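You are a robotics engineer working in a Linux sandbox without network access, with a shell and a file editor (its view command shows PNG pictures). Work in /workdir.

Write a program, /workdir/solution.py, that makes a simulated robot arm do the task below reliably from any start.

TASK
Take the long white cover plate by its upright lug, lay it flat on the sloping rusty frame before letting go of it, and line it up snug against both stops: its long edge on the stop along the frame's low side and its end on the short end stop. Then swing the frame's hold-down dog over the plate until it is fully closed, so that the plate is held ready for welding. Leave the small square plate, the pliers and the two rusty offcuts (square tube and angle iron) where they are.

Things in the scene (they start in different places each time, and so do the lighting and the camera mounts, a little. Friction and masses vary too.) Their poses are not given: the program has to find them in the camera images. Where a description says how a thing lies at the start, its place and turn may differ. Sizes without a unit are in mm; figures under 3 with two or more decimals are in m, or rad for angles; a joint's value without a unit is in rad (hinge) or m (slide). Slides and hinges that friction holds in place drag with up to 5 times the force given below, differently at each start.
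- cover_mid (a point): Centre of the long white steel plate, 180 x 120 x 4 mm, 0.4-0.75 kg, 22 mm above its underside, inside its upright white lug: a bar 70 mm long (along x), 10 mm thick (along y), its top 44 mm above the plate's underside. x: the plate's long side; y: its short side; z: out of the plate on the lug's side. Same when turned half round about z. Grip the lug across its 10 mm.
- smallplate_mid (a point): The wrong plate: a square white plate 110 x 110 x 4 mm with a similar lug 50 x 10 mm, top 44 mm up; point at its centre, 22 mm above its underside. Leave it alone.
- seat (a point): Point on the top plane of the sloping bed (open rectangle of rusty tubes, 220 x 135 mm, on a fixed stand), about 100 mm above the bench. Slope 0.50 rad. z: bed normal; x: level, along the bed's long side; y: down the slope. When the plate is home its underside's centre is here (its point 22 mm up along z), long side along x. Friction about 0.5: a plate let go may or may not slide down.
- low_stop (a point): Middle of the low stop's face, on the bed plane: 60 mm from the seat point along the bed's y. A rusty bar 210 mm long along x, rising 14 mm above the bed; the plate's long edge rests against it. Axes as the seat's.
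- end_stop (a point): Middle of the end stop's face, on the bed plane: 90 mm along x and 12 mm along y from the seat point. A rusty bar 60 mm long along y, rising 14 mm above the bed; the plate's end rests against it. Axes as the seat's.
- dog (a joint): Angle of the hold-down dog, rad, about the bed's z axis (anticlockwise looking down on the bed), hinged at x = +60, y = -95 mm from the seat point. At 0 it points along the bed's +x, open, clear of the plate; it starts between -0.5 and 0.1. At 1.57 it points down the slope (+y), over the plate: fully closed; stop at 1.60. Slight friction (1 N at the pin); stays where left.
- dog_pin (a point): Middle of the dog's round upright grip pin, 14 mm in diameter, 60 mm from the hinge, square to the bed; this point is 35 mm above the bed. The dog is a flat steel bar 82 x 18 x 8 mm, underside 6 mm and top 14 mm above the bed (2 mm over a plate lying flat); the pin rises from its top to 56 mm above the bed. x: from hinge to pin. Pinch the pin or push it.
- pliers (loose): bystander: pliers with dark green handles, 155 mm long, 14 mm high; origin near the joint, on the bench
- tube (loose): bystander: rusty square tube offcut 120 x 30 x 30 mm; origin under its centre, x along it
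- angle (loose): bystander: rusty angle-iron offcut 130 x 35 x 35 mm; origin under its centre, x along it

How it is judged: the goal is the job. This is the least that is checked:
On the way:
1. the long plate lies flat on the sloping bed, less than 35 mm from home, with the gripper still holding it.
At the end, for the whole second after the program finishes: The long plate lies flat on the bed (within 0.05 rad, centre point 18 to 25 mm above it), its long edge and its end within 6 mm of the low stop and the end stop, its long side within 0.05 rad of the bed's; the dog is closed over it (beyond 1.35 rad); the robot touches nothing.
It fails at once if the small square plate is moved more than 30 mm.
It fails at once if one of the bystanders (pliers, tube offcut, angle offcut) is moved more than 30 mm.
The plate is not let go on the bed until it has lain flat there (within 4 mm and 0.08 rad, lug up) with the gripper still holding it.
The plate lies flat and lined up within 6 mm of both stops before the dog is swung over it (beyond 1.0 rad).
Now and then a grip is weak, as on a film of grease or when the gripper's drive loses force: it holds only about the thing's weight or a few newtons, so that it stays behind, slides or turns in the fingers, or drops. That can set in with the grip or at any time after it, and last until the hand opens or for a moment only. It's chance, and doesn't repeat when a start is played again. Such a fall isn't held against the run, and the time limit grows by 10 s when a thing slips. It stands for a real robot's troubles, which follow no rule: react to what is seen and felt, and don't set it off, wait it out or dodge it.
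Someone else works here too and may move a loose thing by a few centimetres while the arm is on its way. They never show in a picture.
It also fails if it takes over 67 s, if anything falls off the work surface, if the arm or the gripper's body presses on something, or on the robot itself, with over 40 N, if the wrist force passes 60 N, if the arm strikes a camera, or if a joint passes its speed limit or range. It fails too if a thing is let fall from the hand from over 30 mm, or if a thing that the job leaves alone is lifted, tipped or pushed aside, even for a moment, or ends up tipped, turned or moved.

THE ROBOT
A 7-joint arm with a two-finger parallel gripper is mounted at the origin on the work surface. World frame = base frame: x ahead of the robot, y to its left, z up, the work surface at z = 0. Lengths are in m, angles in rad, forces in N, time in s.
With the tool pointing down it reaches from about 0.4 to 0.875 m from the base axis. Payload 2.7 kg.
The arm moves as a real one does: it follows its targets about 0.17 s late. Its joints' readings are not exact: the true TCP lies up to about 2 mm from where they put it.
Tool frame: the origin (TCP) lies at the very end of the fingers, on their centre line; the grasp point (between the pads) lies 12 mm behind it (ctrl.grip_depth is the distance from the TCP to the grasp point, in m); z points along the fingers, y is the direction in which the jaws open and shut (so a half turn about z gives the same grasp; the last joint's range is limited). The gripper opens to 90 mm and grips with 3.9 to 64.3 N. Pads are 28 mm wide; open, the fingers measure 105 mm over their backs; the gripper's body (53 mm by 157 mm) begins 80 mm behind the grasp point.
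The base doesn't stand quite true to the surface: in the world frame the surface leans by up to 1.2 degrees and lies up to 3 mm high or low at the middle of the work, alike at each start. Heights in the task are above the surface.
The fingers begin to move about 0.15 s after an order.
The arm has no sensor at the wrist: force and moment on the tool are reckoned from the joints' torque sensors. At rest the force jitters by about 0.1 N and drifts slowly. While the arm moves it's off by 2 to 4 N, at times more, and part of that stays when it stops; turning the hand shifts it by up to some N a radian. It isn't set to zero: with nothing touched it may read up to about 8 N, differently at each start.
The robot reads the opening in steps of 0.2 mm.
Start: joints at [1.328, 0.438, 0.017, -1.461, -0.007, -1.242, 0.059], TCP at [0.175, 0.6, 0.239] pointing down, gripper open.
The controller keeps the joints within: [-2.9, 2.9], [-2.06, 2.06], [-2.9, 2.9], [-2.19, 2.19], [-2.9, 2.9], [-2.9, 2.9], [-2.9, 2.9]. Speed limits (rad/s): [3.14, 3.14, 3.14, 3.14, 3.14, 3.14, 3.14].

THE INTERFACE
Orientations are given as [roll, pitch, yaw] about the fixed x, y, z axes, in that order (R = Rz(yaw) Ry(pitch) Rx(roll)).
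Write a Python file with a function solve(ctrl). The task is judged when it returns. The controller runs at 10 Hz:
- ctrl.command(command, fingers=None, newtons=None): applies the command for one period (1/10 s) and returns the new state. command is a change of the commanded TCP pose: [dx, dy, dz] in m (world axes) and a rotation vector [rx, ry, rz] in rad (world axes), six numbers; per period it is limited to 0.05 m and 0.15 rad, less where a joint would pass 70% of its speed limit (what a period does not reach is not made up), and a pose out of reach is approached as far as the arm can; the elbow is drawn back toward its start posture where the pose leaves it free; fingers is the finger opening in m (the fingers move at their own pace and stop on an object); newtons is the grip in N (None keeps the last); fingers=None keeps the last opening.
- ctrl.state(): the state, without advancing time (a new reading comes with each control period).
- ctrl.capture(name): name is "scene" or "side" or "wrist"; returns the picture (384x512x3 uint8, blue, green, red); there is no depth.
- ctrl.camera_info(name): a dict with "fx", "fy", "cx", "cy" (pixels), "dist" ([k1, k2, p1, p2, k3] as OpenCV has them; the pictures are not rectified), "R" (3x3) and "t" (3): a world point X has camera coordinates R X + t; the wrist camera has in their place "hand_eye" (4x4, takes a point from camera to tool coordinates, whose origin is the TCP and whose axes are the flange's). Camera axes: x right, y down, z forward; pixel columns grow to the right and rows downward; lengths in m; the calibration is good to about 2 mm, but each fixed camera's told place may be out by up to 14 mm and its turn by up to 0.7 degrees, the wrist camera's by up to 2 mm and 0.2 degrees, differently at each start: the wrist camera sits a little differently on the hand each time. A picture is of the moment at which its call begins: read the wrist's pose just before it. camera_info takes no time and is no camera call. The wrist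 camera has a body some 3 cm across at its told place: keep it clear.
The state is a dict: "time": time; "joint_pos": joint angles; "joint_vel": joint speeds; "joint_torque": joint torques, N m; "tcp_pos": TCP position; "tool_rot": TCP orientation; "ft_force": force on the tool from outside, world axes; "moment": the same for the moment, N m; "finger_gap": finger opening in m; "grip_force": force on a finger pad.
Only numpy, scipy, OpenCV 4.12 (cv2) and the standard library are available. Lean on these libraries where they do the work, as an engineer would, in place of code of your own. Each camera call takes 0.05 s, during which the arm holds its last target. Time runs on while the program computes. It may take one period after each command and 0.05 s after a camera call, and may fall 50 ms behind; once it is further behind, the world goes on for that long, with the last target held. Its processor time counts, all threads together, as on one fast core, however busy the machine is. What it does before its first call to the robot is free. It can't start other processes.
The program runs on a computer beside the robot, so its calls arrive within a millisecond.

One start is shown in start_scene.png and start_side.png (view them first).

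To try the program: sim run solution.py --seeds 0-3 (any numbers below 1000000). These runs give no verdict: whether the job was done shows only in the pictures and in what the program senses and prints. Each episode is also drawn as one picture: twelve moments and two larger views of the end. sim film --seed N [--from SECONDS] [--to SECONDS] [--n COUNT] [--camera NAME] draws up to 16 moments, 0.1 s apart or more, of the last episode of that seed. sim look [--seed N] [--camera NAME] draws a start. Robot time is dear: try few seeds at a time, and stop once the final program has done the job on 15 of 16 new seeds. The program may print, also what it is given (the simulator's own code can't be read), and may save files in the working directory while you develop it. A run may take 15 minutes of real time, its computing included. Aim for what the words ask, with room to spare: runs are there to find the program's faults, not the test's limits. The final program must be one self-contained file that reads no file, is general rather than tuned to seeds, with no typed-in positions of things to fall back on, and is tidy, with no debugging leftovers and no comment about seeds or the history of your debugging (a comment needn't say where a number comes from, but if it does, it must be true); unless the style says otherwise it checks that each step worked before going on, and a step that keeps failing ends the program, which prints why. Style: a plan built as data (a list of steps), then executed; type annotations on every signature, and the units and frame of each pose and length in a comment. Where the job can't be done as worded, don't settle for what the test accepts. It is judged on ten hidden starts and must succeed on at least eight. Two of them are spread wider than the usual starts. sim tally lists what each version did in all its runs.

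View /workdir/start_scene.png

View /workdir/start_side.png

```bash
cd /workdir; ls -la; sim --help; sim run --help; sim look --help; sim film --help; python3 -V; nproc
```

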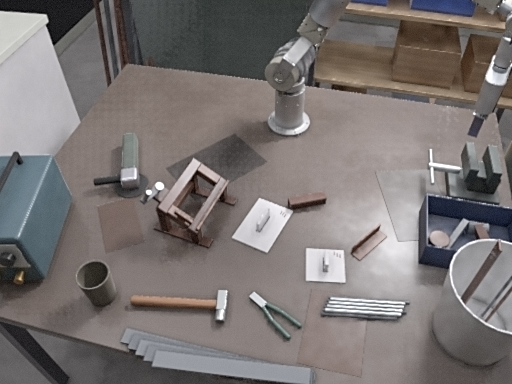

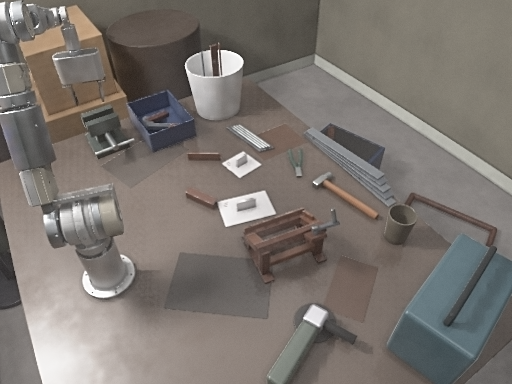

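```text
total 556
drwxr-xr-x  3 agent agent   4096 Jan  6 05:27 .
drwxr-xr-x 23 root  root    4096 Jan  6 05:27 ..
drwxr-xr-x  2 agent agent   4096 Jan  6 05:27 pics
-rw-r--r--  1 agent agent 284021 Jan  1  1970 start_scene.png
-rw-r--r--  1 agent agent 266774 Jan  1  1970 start_side.png
usage: sim [-h] {run,look,film,tally} ...

positional arguments:
  {run,look,film,tally}

options:
  -h, --help            show this help message and exit
usage: sim run [-h] [--seeds SEEDS] [--film] program

positional arguments:
  program

options:
  -h, --help     show this help message and exit
  --seeds SEEDS
  --film
usage: sim look [-h] [--seed SEED] [--camera CAMERA]

options:
  -h, --help       show this help message and exit
  --seed SEED
  --camera CAMERA
usage: sim film [-h] [--seed SEED] [--from START] [--to STOP] [--n N]
                [--camera CAMERA]

options:
  -h, --help       show this help message and exit
  --seed SEED
  --from START
  --to STOP
  --n N
  --camera CAMERA
Python 3.13.15
4
```

```bash
cd /workdir; ls pics; for s in 1 2 3; do sim look --seed $s; done; sim look --seed 1 --camera wrist; ls pics; python3 -c "import cv2,scipy,numpy;print(cv2.__version__,scipy.__version__,numpy.__version__)"; pip list 2>/dev/null
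```

```text
picture: /workdir/pics/look_1.png
picture: /workdir/pics/look_2.png
picture: /workdir/pics/look_3.png
picture: /workdir/pics/look_4.png
look_1.png
look_2.png
look_3.png
look_4.png
4.12.0 1.16.1 2.3.5
```

View /workdir/pics/look_1.png

View /workdir/pics/look_2.png

View /workdir/pics/look_3.png

View /workdir/pics/look_4.png

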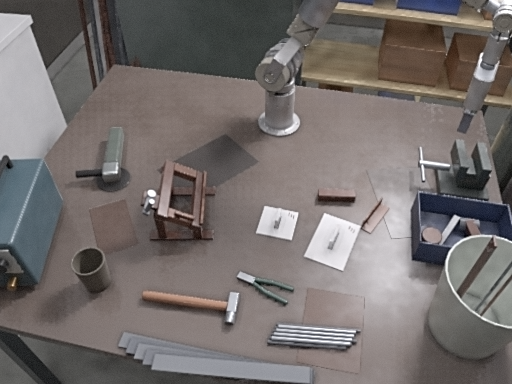

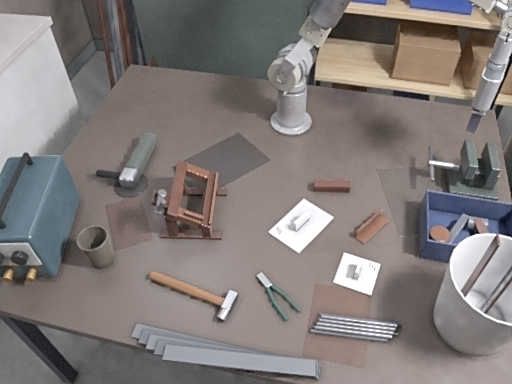

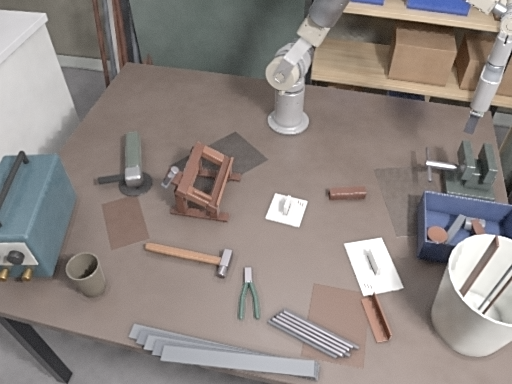

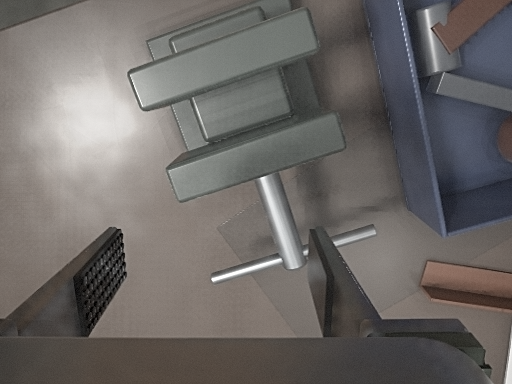

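```bash
cd /workdir; for s in 4 5 6 7 8 9 10 11 12 13 14 15; do sim look --seed $s >/dev/null; done; python3 -c "
import cv2,numpy as np
im=[cv2.imread(f'pics/look_{i}.png') for i in range(5,17)]
cv2.imwrite('m.png',np.vstack([np.hstack([x[90:370,60:470] for x in im[i*4:i*4+4]]) for i in range(3)]))"
mkdir -p d; cat > probe0.py <<'E'
import numpy as np, cv2
def solve(ctrl):
    np.set_printoptions(precision=4,suppress=True)
    print(ctrl.state()); print(ctrl.grip_depth, [a for a in dir(ctrl) if a[0]!='_'])
    for n in ("scene","side","wrist"): print(n, ctrl.camera_info(n))
E
sim run probe0.py --seeds 0
```

View /workdir/m.png

```text
seed 0: ran (1.3 s)
  peaks (forces smoothed over 0.04 s; joint_speed as a share of its limit): {'wrist_N': 0.02, 'joint_speed': 0.0}
  printed:
    {'time': 0.0, 'joint_pos': array([ 1.3281,  0.4392,  0.0166, -1.4623, -0.0073, -1.2418,  0.0585]), 'joint_vel': array([-0.0026, -0.0014, -0.0025, -0.0004,  0.0016,  0.0038,  0.0002]), 'joint_torque': array([  0.8772, -37.9598,  -0.4052,  11.7291,  -0.1734,  -0.5341,
            -0.1064]), 'tcp_pos': array([0.1749, 0.5996, 0.2376]), 'tool_rot': array([-3.1415,  0.0017,  1.2869]), 'ft_force': array([ 1.6761,  1.6601, -2.6812]), 'moment': array([ 0.21  , -0.3967, -0.1151]), 'grip_force': 0.0, 'finger_gap': 0.089556}
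    0.0115 ['MotionError', 'camera_info', 'capture', 'command', 'grip_depth', 'state']
    scene {'fx': 452.16174645277914, 'fy': 452.16174645277914, 'cx': 255.45280575371387, 'cy': 198.82581681615574, 'dist': array([-0.0845,  0.    ,  0.    ,  0.    ,  0.    ]), 'R': array([[-0.2322,  0.9727,  0.0012],
           [ 0.7347,  0.1762, -0.6551],
           [-0.6374, -0.1512, -0.7556]]), 't': array([ 0.1047, -0.2817,  1.7552])}
    side {'fx': 401.35395588068445, 'fy': 401.35395588068445, 'cx': 252.07867227197366, 'cy': 185.21373644727726, 'dist': array([-0.0966,  0.    ,  0.    ,  0.    ,  0.    ]), 'R': array([[ 0.8595, -0.5111,  0.0061],
           [-0.3481, -0.5941, -0.7252],
           [ 0.3743,  0.6211, -0.6885]]), 't': array([-0.4454,  0.2655,  1.1779])}
    wrist {'fx': 396.2823850104626, 'fy': 396.2823850104626, 'cx': 254.09688899416682, 'cy': 190.57616783258163, 'dist': array([-0.0289,  0.    ,  0.    ,  0.    ,  0.    ]), 'hand_eye': array([[ 0.0005, -0.9628, -0.2702,  0.0804],
           [ 1.    ,  0.0001,  0.0013,  0.0188],
           [-0.0012, -0.2702,  0.9628, -0.1803],
           [ 0.    ,  0.    ,  0.    ,  1.    ]])}
1 run
```

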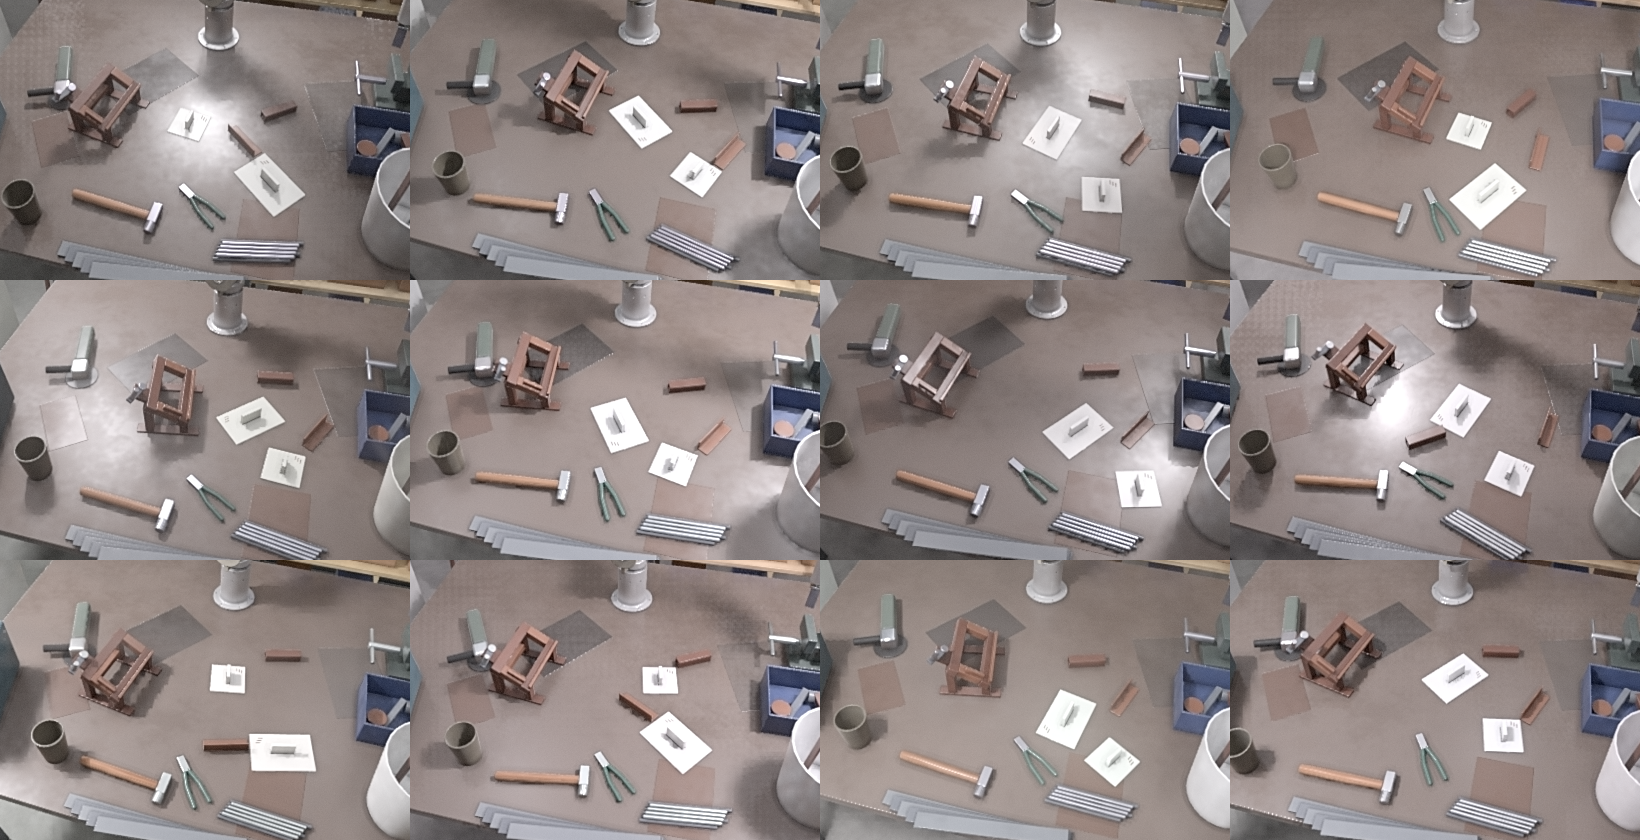

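```bash
cd /workdir; cat > probe1.py <<'E'
import numpy as np, cv2, pickle, time, os
from scipy.spatial.transform import Rotation as Rot
def pose(s): return np.array(s['tcp_pos']), Rot.from_euler('xyz',s['tool_rot'])
def move(ctrl,p,R,v=0.35,w=1.0,log=None):
    p0,R0=pose(ctrl.state()); dp=np.array(p)-p0; dr=(R*R0.inv()).as_rotvec()
    n=int(np.ceil(max(np.linalg.norm(dp)/v,np.linalg.norm(dr)/w,0.3)*15))
    u=np.linspace(0,1,n+1); u=u*u*(3-2*u)
    for d in np.diff(u): s=ctrl.command(np.r_[dp*d,dr*d])
    for i in range(5):
        s=ctrl.command(np.zeros(6)); 
        if log: print(i,(s['tcp_pos']-p)*1e3,np.abs(s['joint_vel']).max(),s['ft_force'])
def down(yaw): return Rot.from_euler('xyz',[np.pi,0,yaw])
def solve(ctrl):
    np.set_printoptions(precision=3,suppress=True)
    D={'info':{n:ctrl.camera_info(n) for n in('scene','side','wrist')},'w':[]}
    D['scene']=ctrl.capture('scene');D['side']=ctrl.capture('side')
    def snap():
        s=ctrl.state(); D['w'].append((s,ctrl.capture('wrist')))
    move(ctrl,[0.6,0.15,0.27],down(0.2),log=1);snap()
    c=np.array([0.52,-0.2,0.1])
    for R,d in [(down(0),0.2),(Rot.from_rotvec([-0.5,0,0])*down(0),0.16),(Rot.from_rotvec([-0.35,0,0])*down(1.4),0.16),(Rot.from_rotvec([0.3,0,0])*down(-1.2),0.18),(Rot.from_rotvec([0,-0.6,0])*down(0),0.17)]:
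        move(ctrl,c-d*R.apply([0,0,1])+R.apply([0.01,-0.019,0]),R);snap();print(ctrl.state()['joint_pos'],ctrl.state()['ft_force'])
    pickle.dump(D,open('d/p1_%d.pkl'%len(os.listdir('d')),'wb'))
E
sim run probe1.py --seeds 0-1; ls d; python3 -c "
import pickle,cv2,numpy as np
for k in (0,1):
  D=pickle.load(open(f'd/p1_{k}.pkl','rb'));im=[w[1] for w in D['w']]
  cv2.imwrite(f'm{k}.png',np.vstack([np.hstack(im[:3]),np.hstack(im[3:])]))"
```

```text
seed 0: ran (18.1 s)
  peaks (forces smoothed over 0.04 s; joint_speed as a share of its limit): {'wrist_N': 1.19, 'joint_speed': 0.39}
  printed:
    0 [-2.184  1.141  1.644] 0.11793711885061163 [ 5.824 -1.829 -3.13 ]
    1 [-0.881  1.091  1.009] 0.10583415298070134 [ 5.579 -1.244 -3.456]
    2 [-0.283  1.066  0.399] 0.10195681098610358 [ 6.314 -1.352 -3.546]
    3 [ 0.317  1.216 -0.223] 0.0933633790760389 [ 5.341 -2.314 -3.337]
    4 [ 0.91   1.291 -0.801] 0.08739138533180947 [ 4.807 -1.806 -2.888]
    [-0.097  0.323 -0.232 -1.499  0.078 -1.328 -0.337] [ 5.374 -2.753 -3.56 ]
    [ 0.342  0.353 -0.244 -1.782 -0.464 -1.119  0.339] [ 5.515 -1.986 -3.13 ]
    [ 0.094  0.239 -0.085 -1.822 -0.37  -1.113 -1.222] [ 0.841  1.09  -6.459]
    [-0.45   0.495 -0.126 -1.318  0.314 -1.502  0.586] [ 2.028 -6.842 -4.659]
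    [-0.262 -0.099 -0.256 -2.185  0.496 -0.573 -0.879] [ 5.794 -2.497 -1.082]
seed 1: ran (18.1 s)
  peaks (forces smoothed over 0.04 s; joint_speed as a share of its limit): {'wrist_N': 1.19, 'joint_speed': 0.39}
  printed:
    0 [-2.176  1.137  1.645] 0.11690360425502772 [-5.204 -2.013 -0.921]
    1 [-0.87   1.087  1.013] 0.10689483806873307 [-4.822 -2.617 -0.74 ]
    2 [-0.277  1.064  0.394] 0.09935650518554501 [-5.051 -1.757 -0.316]
    3 [ 0.324  1.222 -0.226] 0.09313139196117977 [-4.01  -2.125 -0.048]
    4 [ 0.92   1.295 -0.794] 0.08809083505169453 [-4.496 -2.642 -0.333]
    [-0.097  0.323 -0.232 -1.499  0.078 -1.328 -0.337] [-4.421 -2.057  0.454]
    [ 0.342  0.353 -0.244 -1.782 -0.464 -1.119  0.339] [-4.071  0.014  0.995]
    [ 0.094  0.239 -0.085 -1.822 -0.37  -1.113 -1.222] [ 0.721 -1.257 -0.308]
    [-0.45   0.495 -0.126 -1.318  0.314 -1.502  0.586] [-5.415  2.105 -1.569]
    [-0.262 -0.099 -0.256 -2.185  0.496 -0.573 -0.879] [-5.79  -2.433 -1.831]
seed 0 drawn, picture: /workdir/pics/film_3_0.png
seed 1 drawn, picture: /workdir/pics/film_3_1.png
2 run
p1_0.pkl
p1_1.pkl
```

View /workdir/m0.png

View /workdir/m1.png

View /workdir/pics/film_3_0.png

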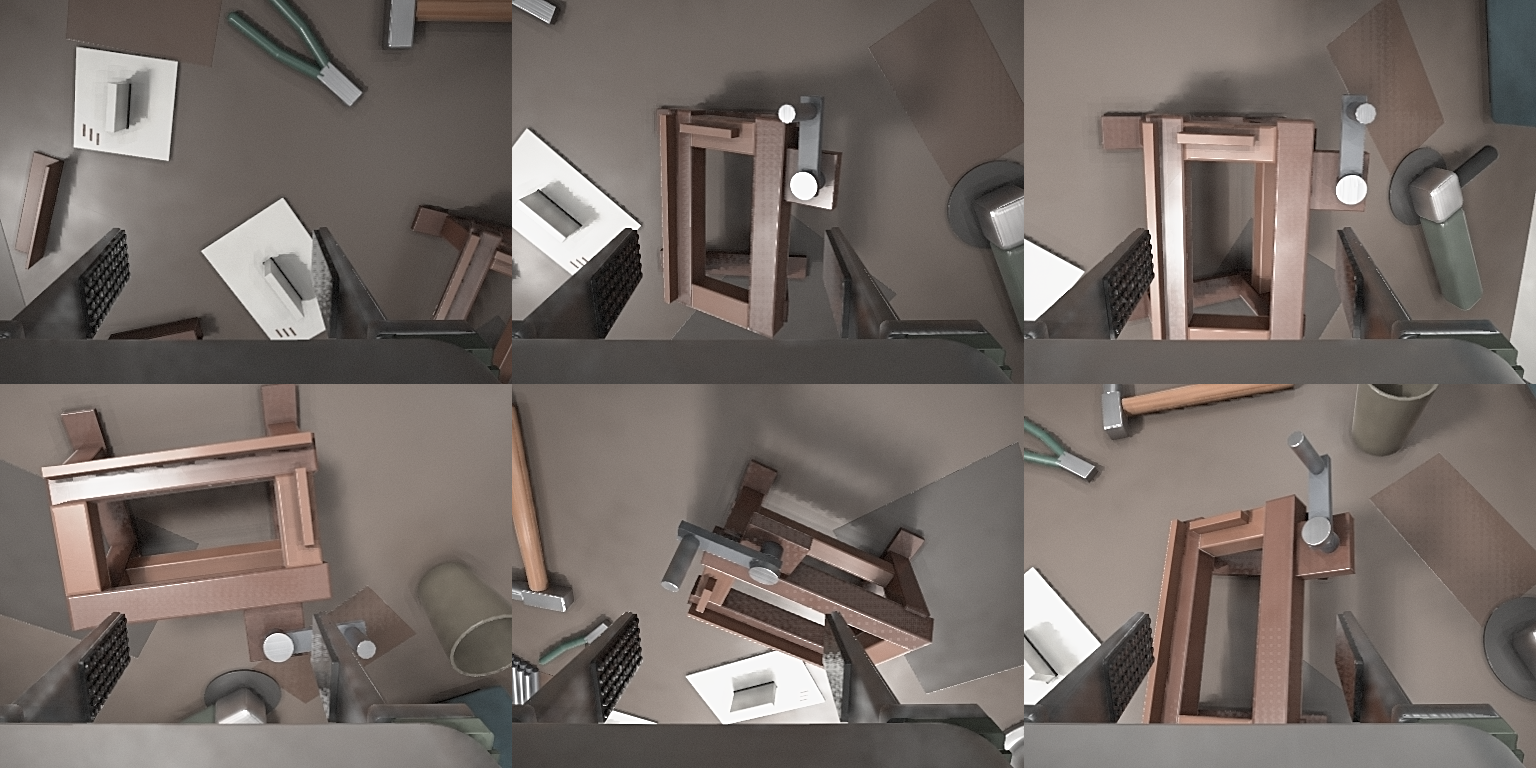

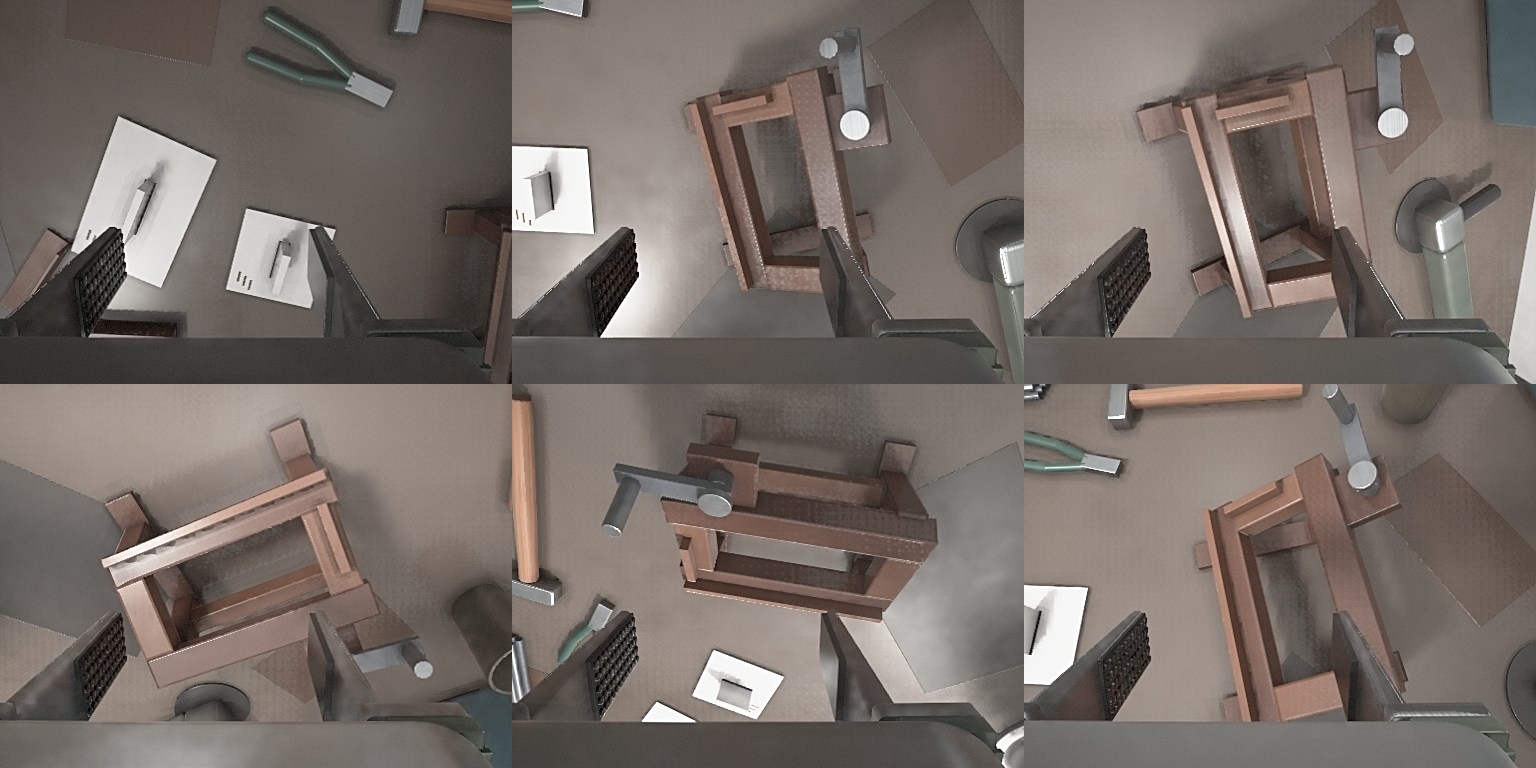

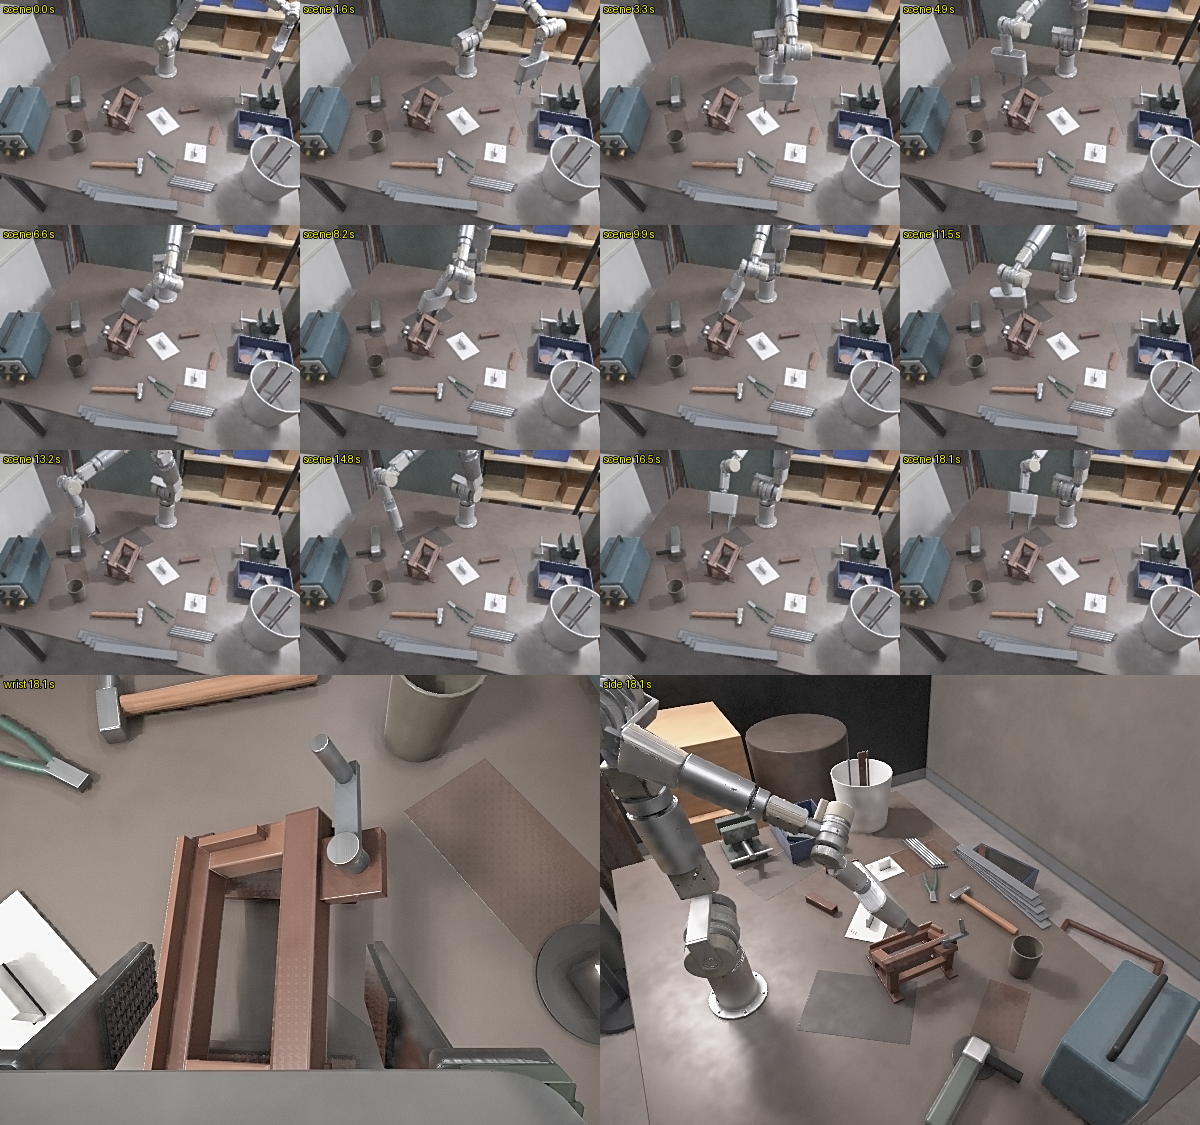

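```bash
cd /workdir; python3 -c "
import pickle,cv2,numpy as np
D=pickle.load(open('d/p1_0.pkl','rb'));E=pickle.load(open('d/p1_1.pkl','rb'))
f=lambda im:cv2.resize(im,None,fx=3,fy=3,interpolation=cv2.INTER_CUBIC)
cv2.imwrite('a.png',f(D['w'][3][1]));cv2.imwrite('b.png',f(E['w'][4][1]));cv2.imwrite('c.png',f(E['w'][2][1]))
g=lambda im:cv2.resize(im,None,fx=5,fy=5,interpolation=cv2.INTER_CUBIC)
cv2.imwrite('e.png',np.vstack([np.hstack([g(X['scene'][140:260,120:260]),g(X['side'][180:300,220:360])]) for X in (D,E)]))
"
```

View /workdir/a.png

View /workdir/b.png

View /workdir/c.png

View /workdir/e.png

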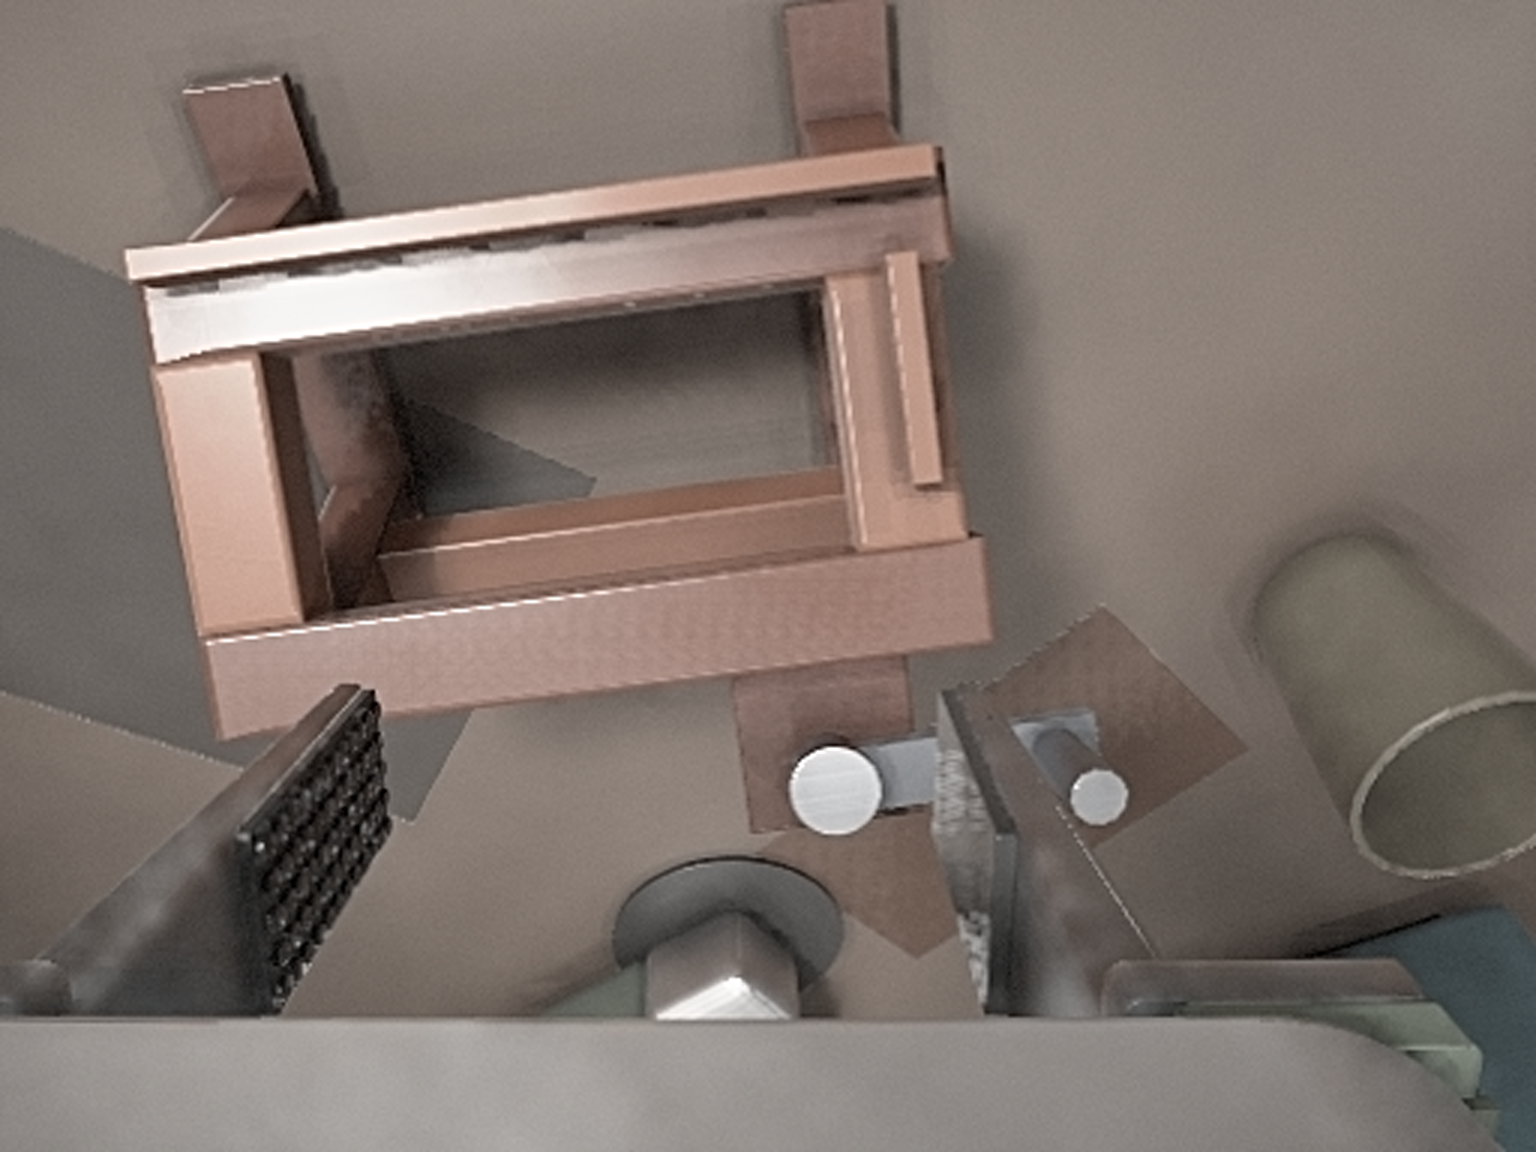

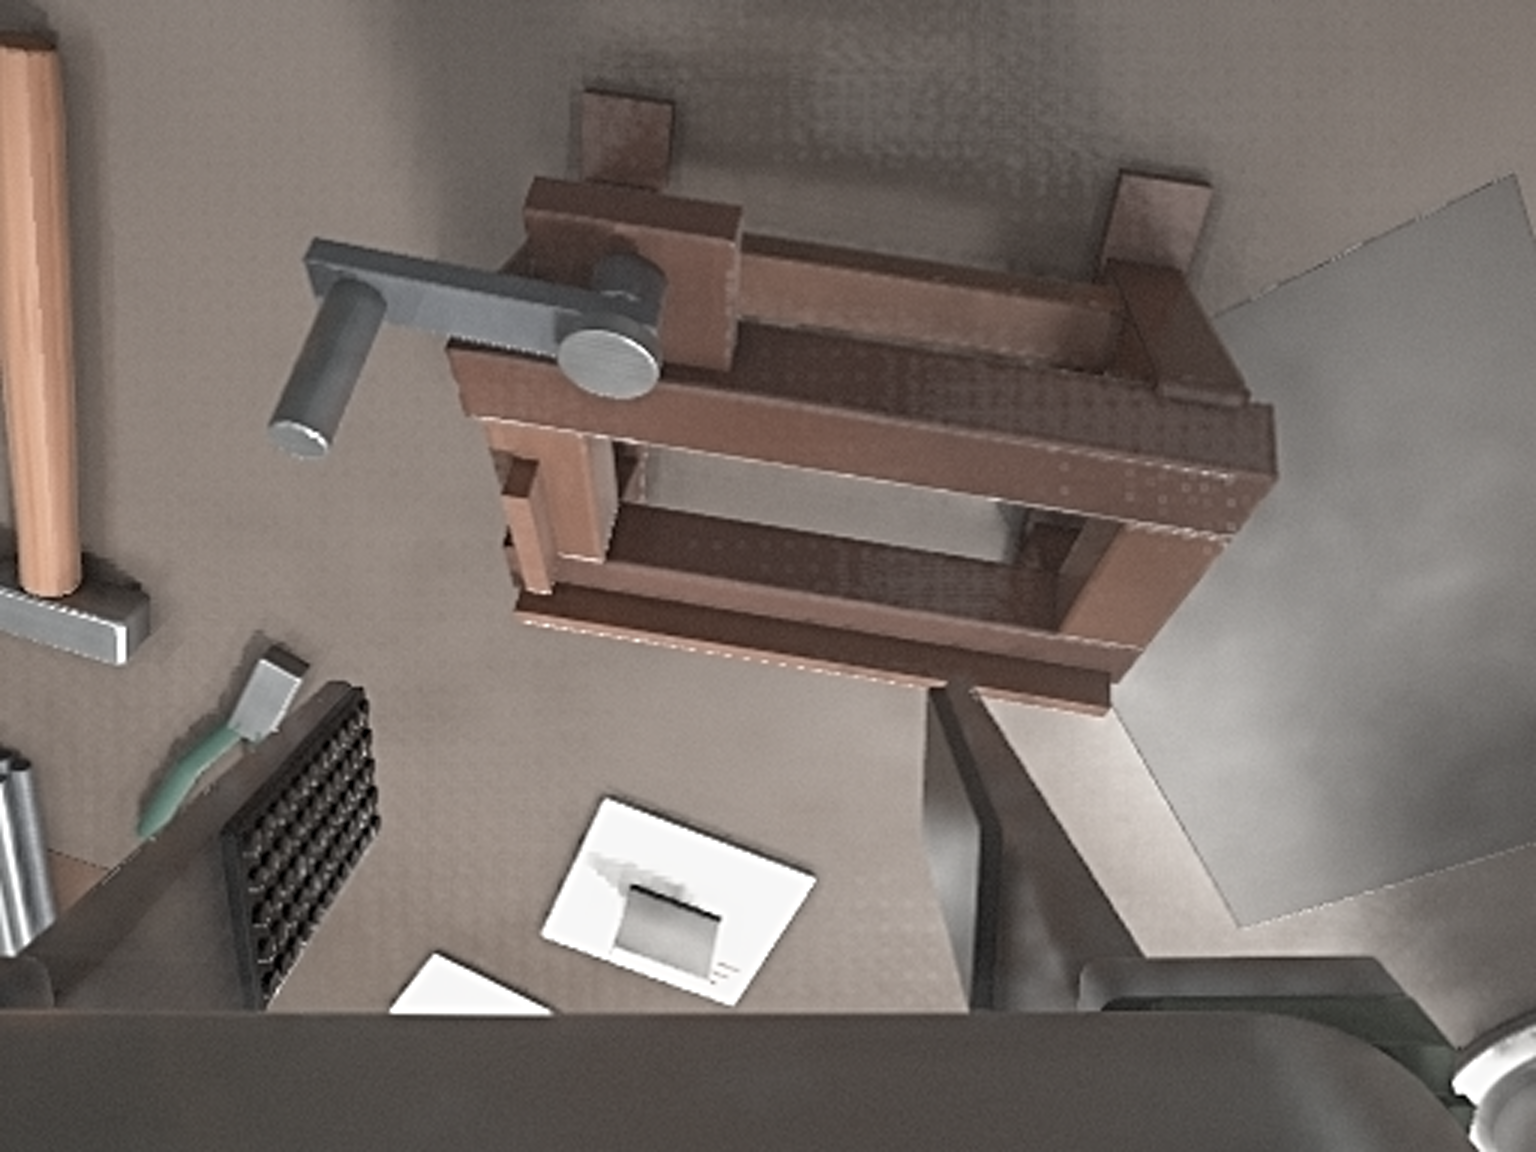

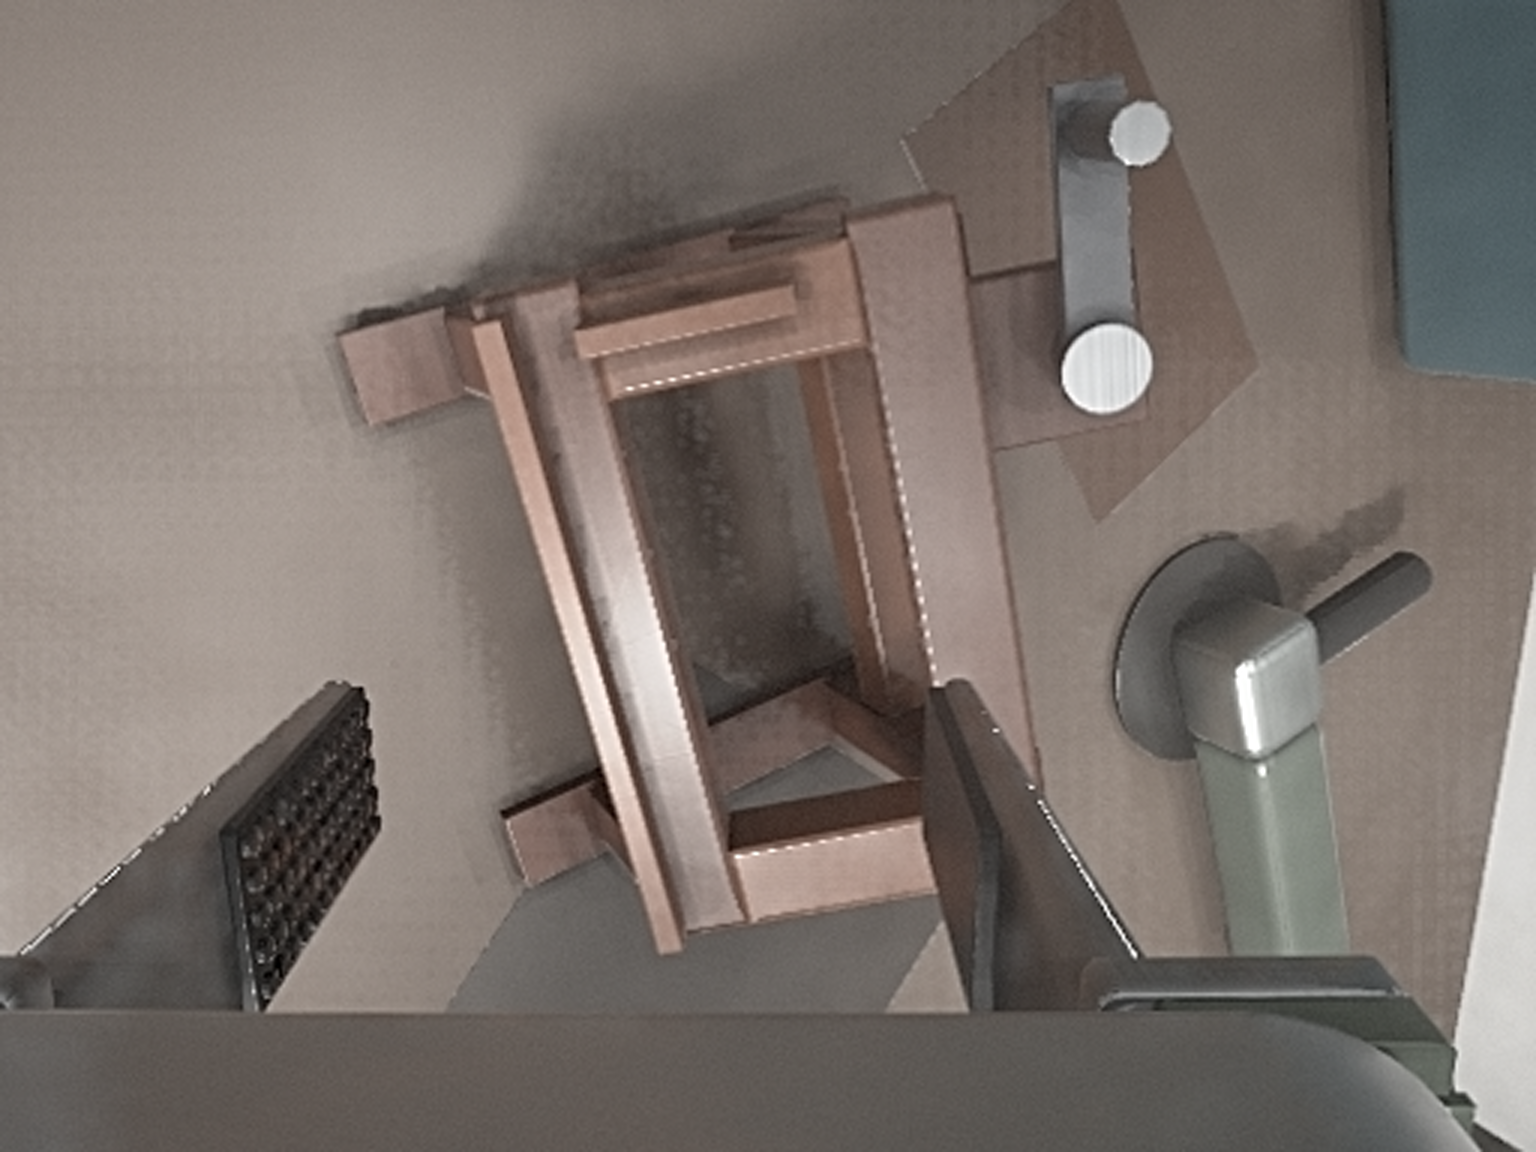

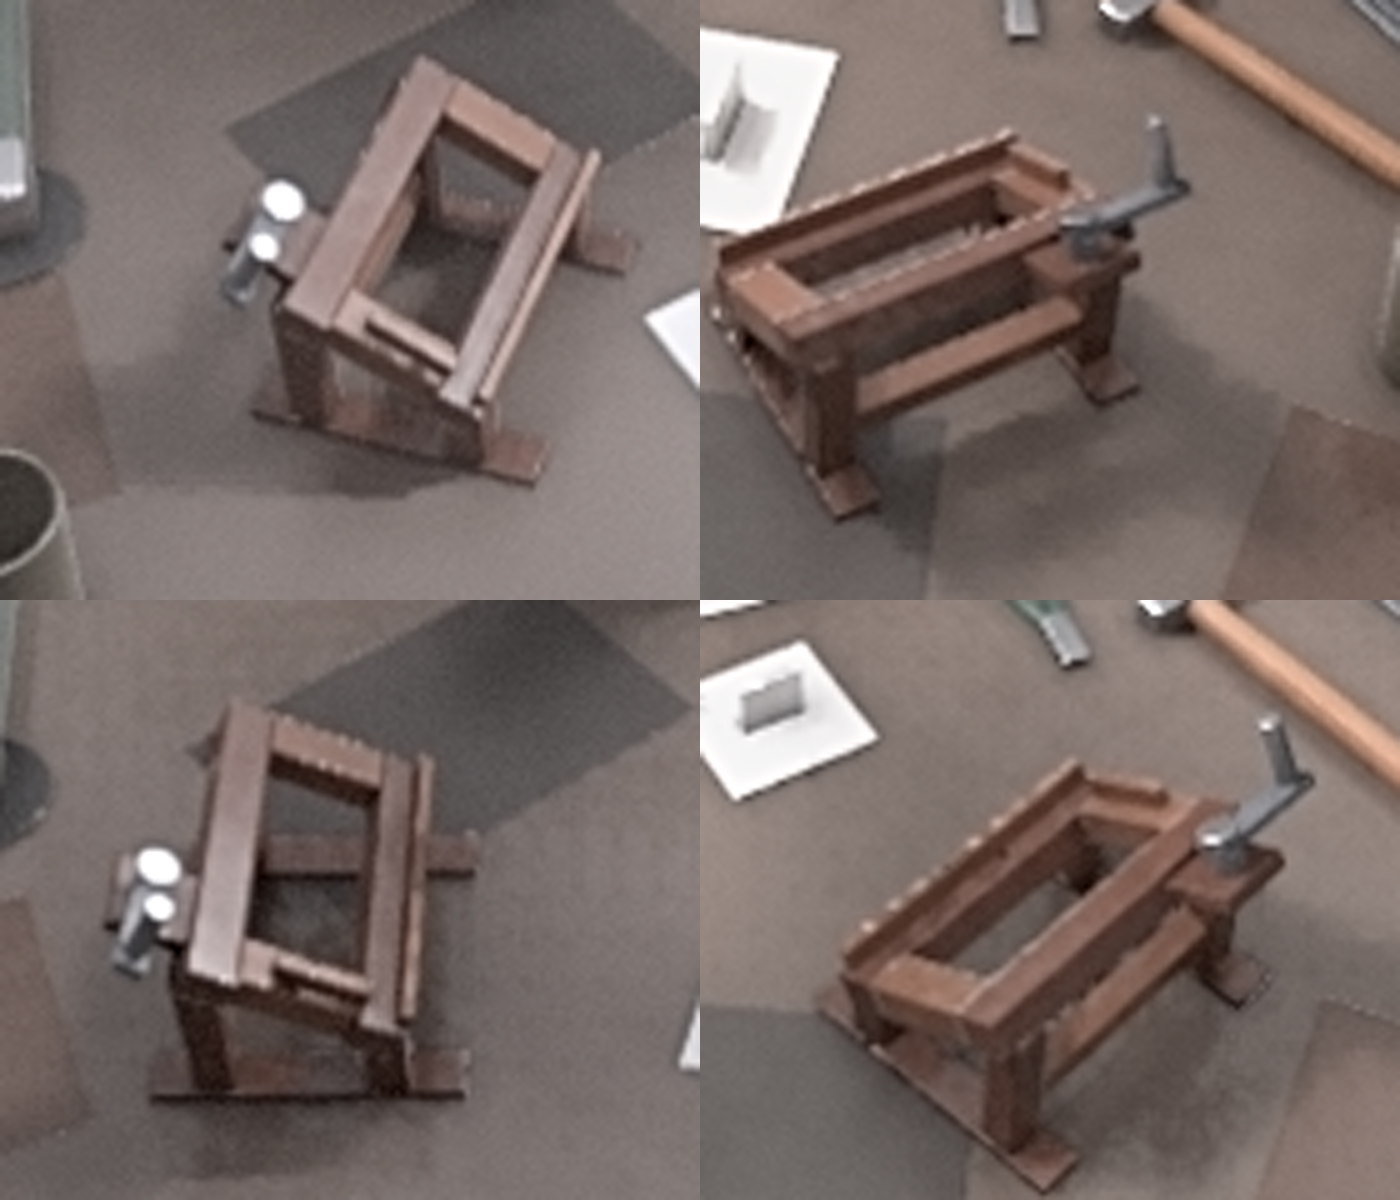

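```bash
cd /workdir; cat > vis0.py <<'E'
import numpy as np, cv2, pickle
from scipy.spatial.transform import Rotation as Rot
np.set_printoptions(precision=4,suppress=True,linewidth=150)
class V:
    def __init__(s,info,img,st=None):
        s.K=np.array([[info['fx'],0,info['cx']],[0,info['fy'],info['cy']],[0,0,1]]);s.d=np.array(info['dist']);s.img=img
        if st is None: s.R,s.t=info['R'],info['t']
        else:
            T=np.eye(4);T[:3,:3]=Rot.from_euler('xyz',st['tool_rot']).as_matrix();T[:3,3]=st['tcp_pos']
            T=np.linalg.inv(T@info['hand_eye']);s.R,s.t=T[:3,:3],T[:3,3]
        s.c=-s.R.T@s.t
    def ray(s,uv):
        n=cv2.undistortPoints(np.array([[uv]],float),s.K,s.d).ravel(); d=s.R.T@np.r_[n,1]; return d/np.linalg.norm(d)
def tri(obs):
    A=np.zeros((3,3));b=np.zeros(3)
    for v,uv in obs:
        d=v.ray((np.array(uv)+.5)/3-.5);P=np.eye(3)-np.outer(d,d);A+=P;b+=P@v.c
    return np.linalg.solve(A,b)
E=pickle.load(open('d/p1_1.pkl','rb'));W=[V(E['info']['wrist'],i,s) for s,i in E['w']]
P={k:tri([(W[2],a),(W[4],b)]) for k,(a,b) in dict(ho=((950,197),(448,347)),hi=((848,218),(467,413)),l1=((486,321),(518,615)),l0=((669,952),(1108,708)),cap=((1107,368),(608,363)),pin=((1140,133),(298,438)),es=((795,297),(515,495)),br=((1146,415),(738,240)),c0=((733,853),(1058,632)),c1=((612,400),(603,560))).items()}
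for k in P:print(k,P[k])
x=P['l1']-P['l0'];print(np.linalg.norm(x),x);yaw=np.arctan2(x[1],x[0])
R=Rot.from_euler('xyz',[-.5,0,yaw]).as_matrix();o=(P['l1']+P['l0'])/2-R@[0,.064,.014];print(o,yaw)
for k in P:print(k,R.T@(P[k]-o)*1e3)
Rz=Rot.from_euler('z',yaw).as_matrix()
def onz(v,uv,z):
    d=v.ray((np.array(uv)+.5)/3-.5);return Rz.T@(v.c+d*(z-v.c[2])/d[2]-o*[1,1,0])*1e3
for uv in [(585,90),(673,100),(1122,172),(1212,185),(1105,260),(1183,270)]:print(onz(W[4],uv,.005))
for uv in [(340,335),(370,427),(503,815),(527,885),(445,310),(590,790)]:print(onz(W[2],uv,.005))
E
python3 vis0.py
```

```text
ho [ 0.6204 -0.2408  0.1343]
hi [ 0.6145 -0.2168  0.1214]
l1 [ 0.5881 -0.1271  0.0851]
l0 [ 0.3838 -0.1753  0.0842]
cap [ 0.5765 -0.2689  0.1678]
pin [ 0.6317 -0.2413  0.2004]
es [ 0.5946 -0.1986  0.1246]
br [ 0.5591 -0.3019  0.1515]
c0 [ 0.4154 -0.1982  0.0868]
c1 [ 0.5657 -0.1617  0.0858]
0.20987252620946392 [0.2042 0.0483 0.0008]
[ 0.5004 -0.2124  0.103 ] 0.23198216360681104
ho [110.2822 -63.4214   0.9775]
hi [110.0763 -35.5543   1.5015]
l1 [104.9355  63.802   14.3624]
l0 [-104.9355   64.198    13.6376]
cap [ 61.0931 -94.6378  22.1279]
pin [121.1368 -97.8385  57.4857]
es [ 94.7994 -17.6026  14.9902]
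br [  36.6001 -111.4934   -5.6884]
c0 [-79.4669  37.088    1.7824]
c1 [75.2091 38.3796  1.2681]
[105.8004 -97.8834   5.    ]
[ 75.7973 -98.8494   5.    ]
[-75.9309 -97.8369   5.    ]
[-106.0473  -98.2378    5.    ]
[-78.3211 -68.0906   5.    ]
[-105.2956  -68.9082    5.    ]
[104.3155  87.7671   5.    ]
[73.9662 88.0679  5.    ]
[-76.8996  87.8462   5.    ]
[-108.9224   87.8867    5.    ]
[103.0524  53.5129   5.    ]
[-82.7057  54.0181   5.    ]
```

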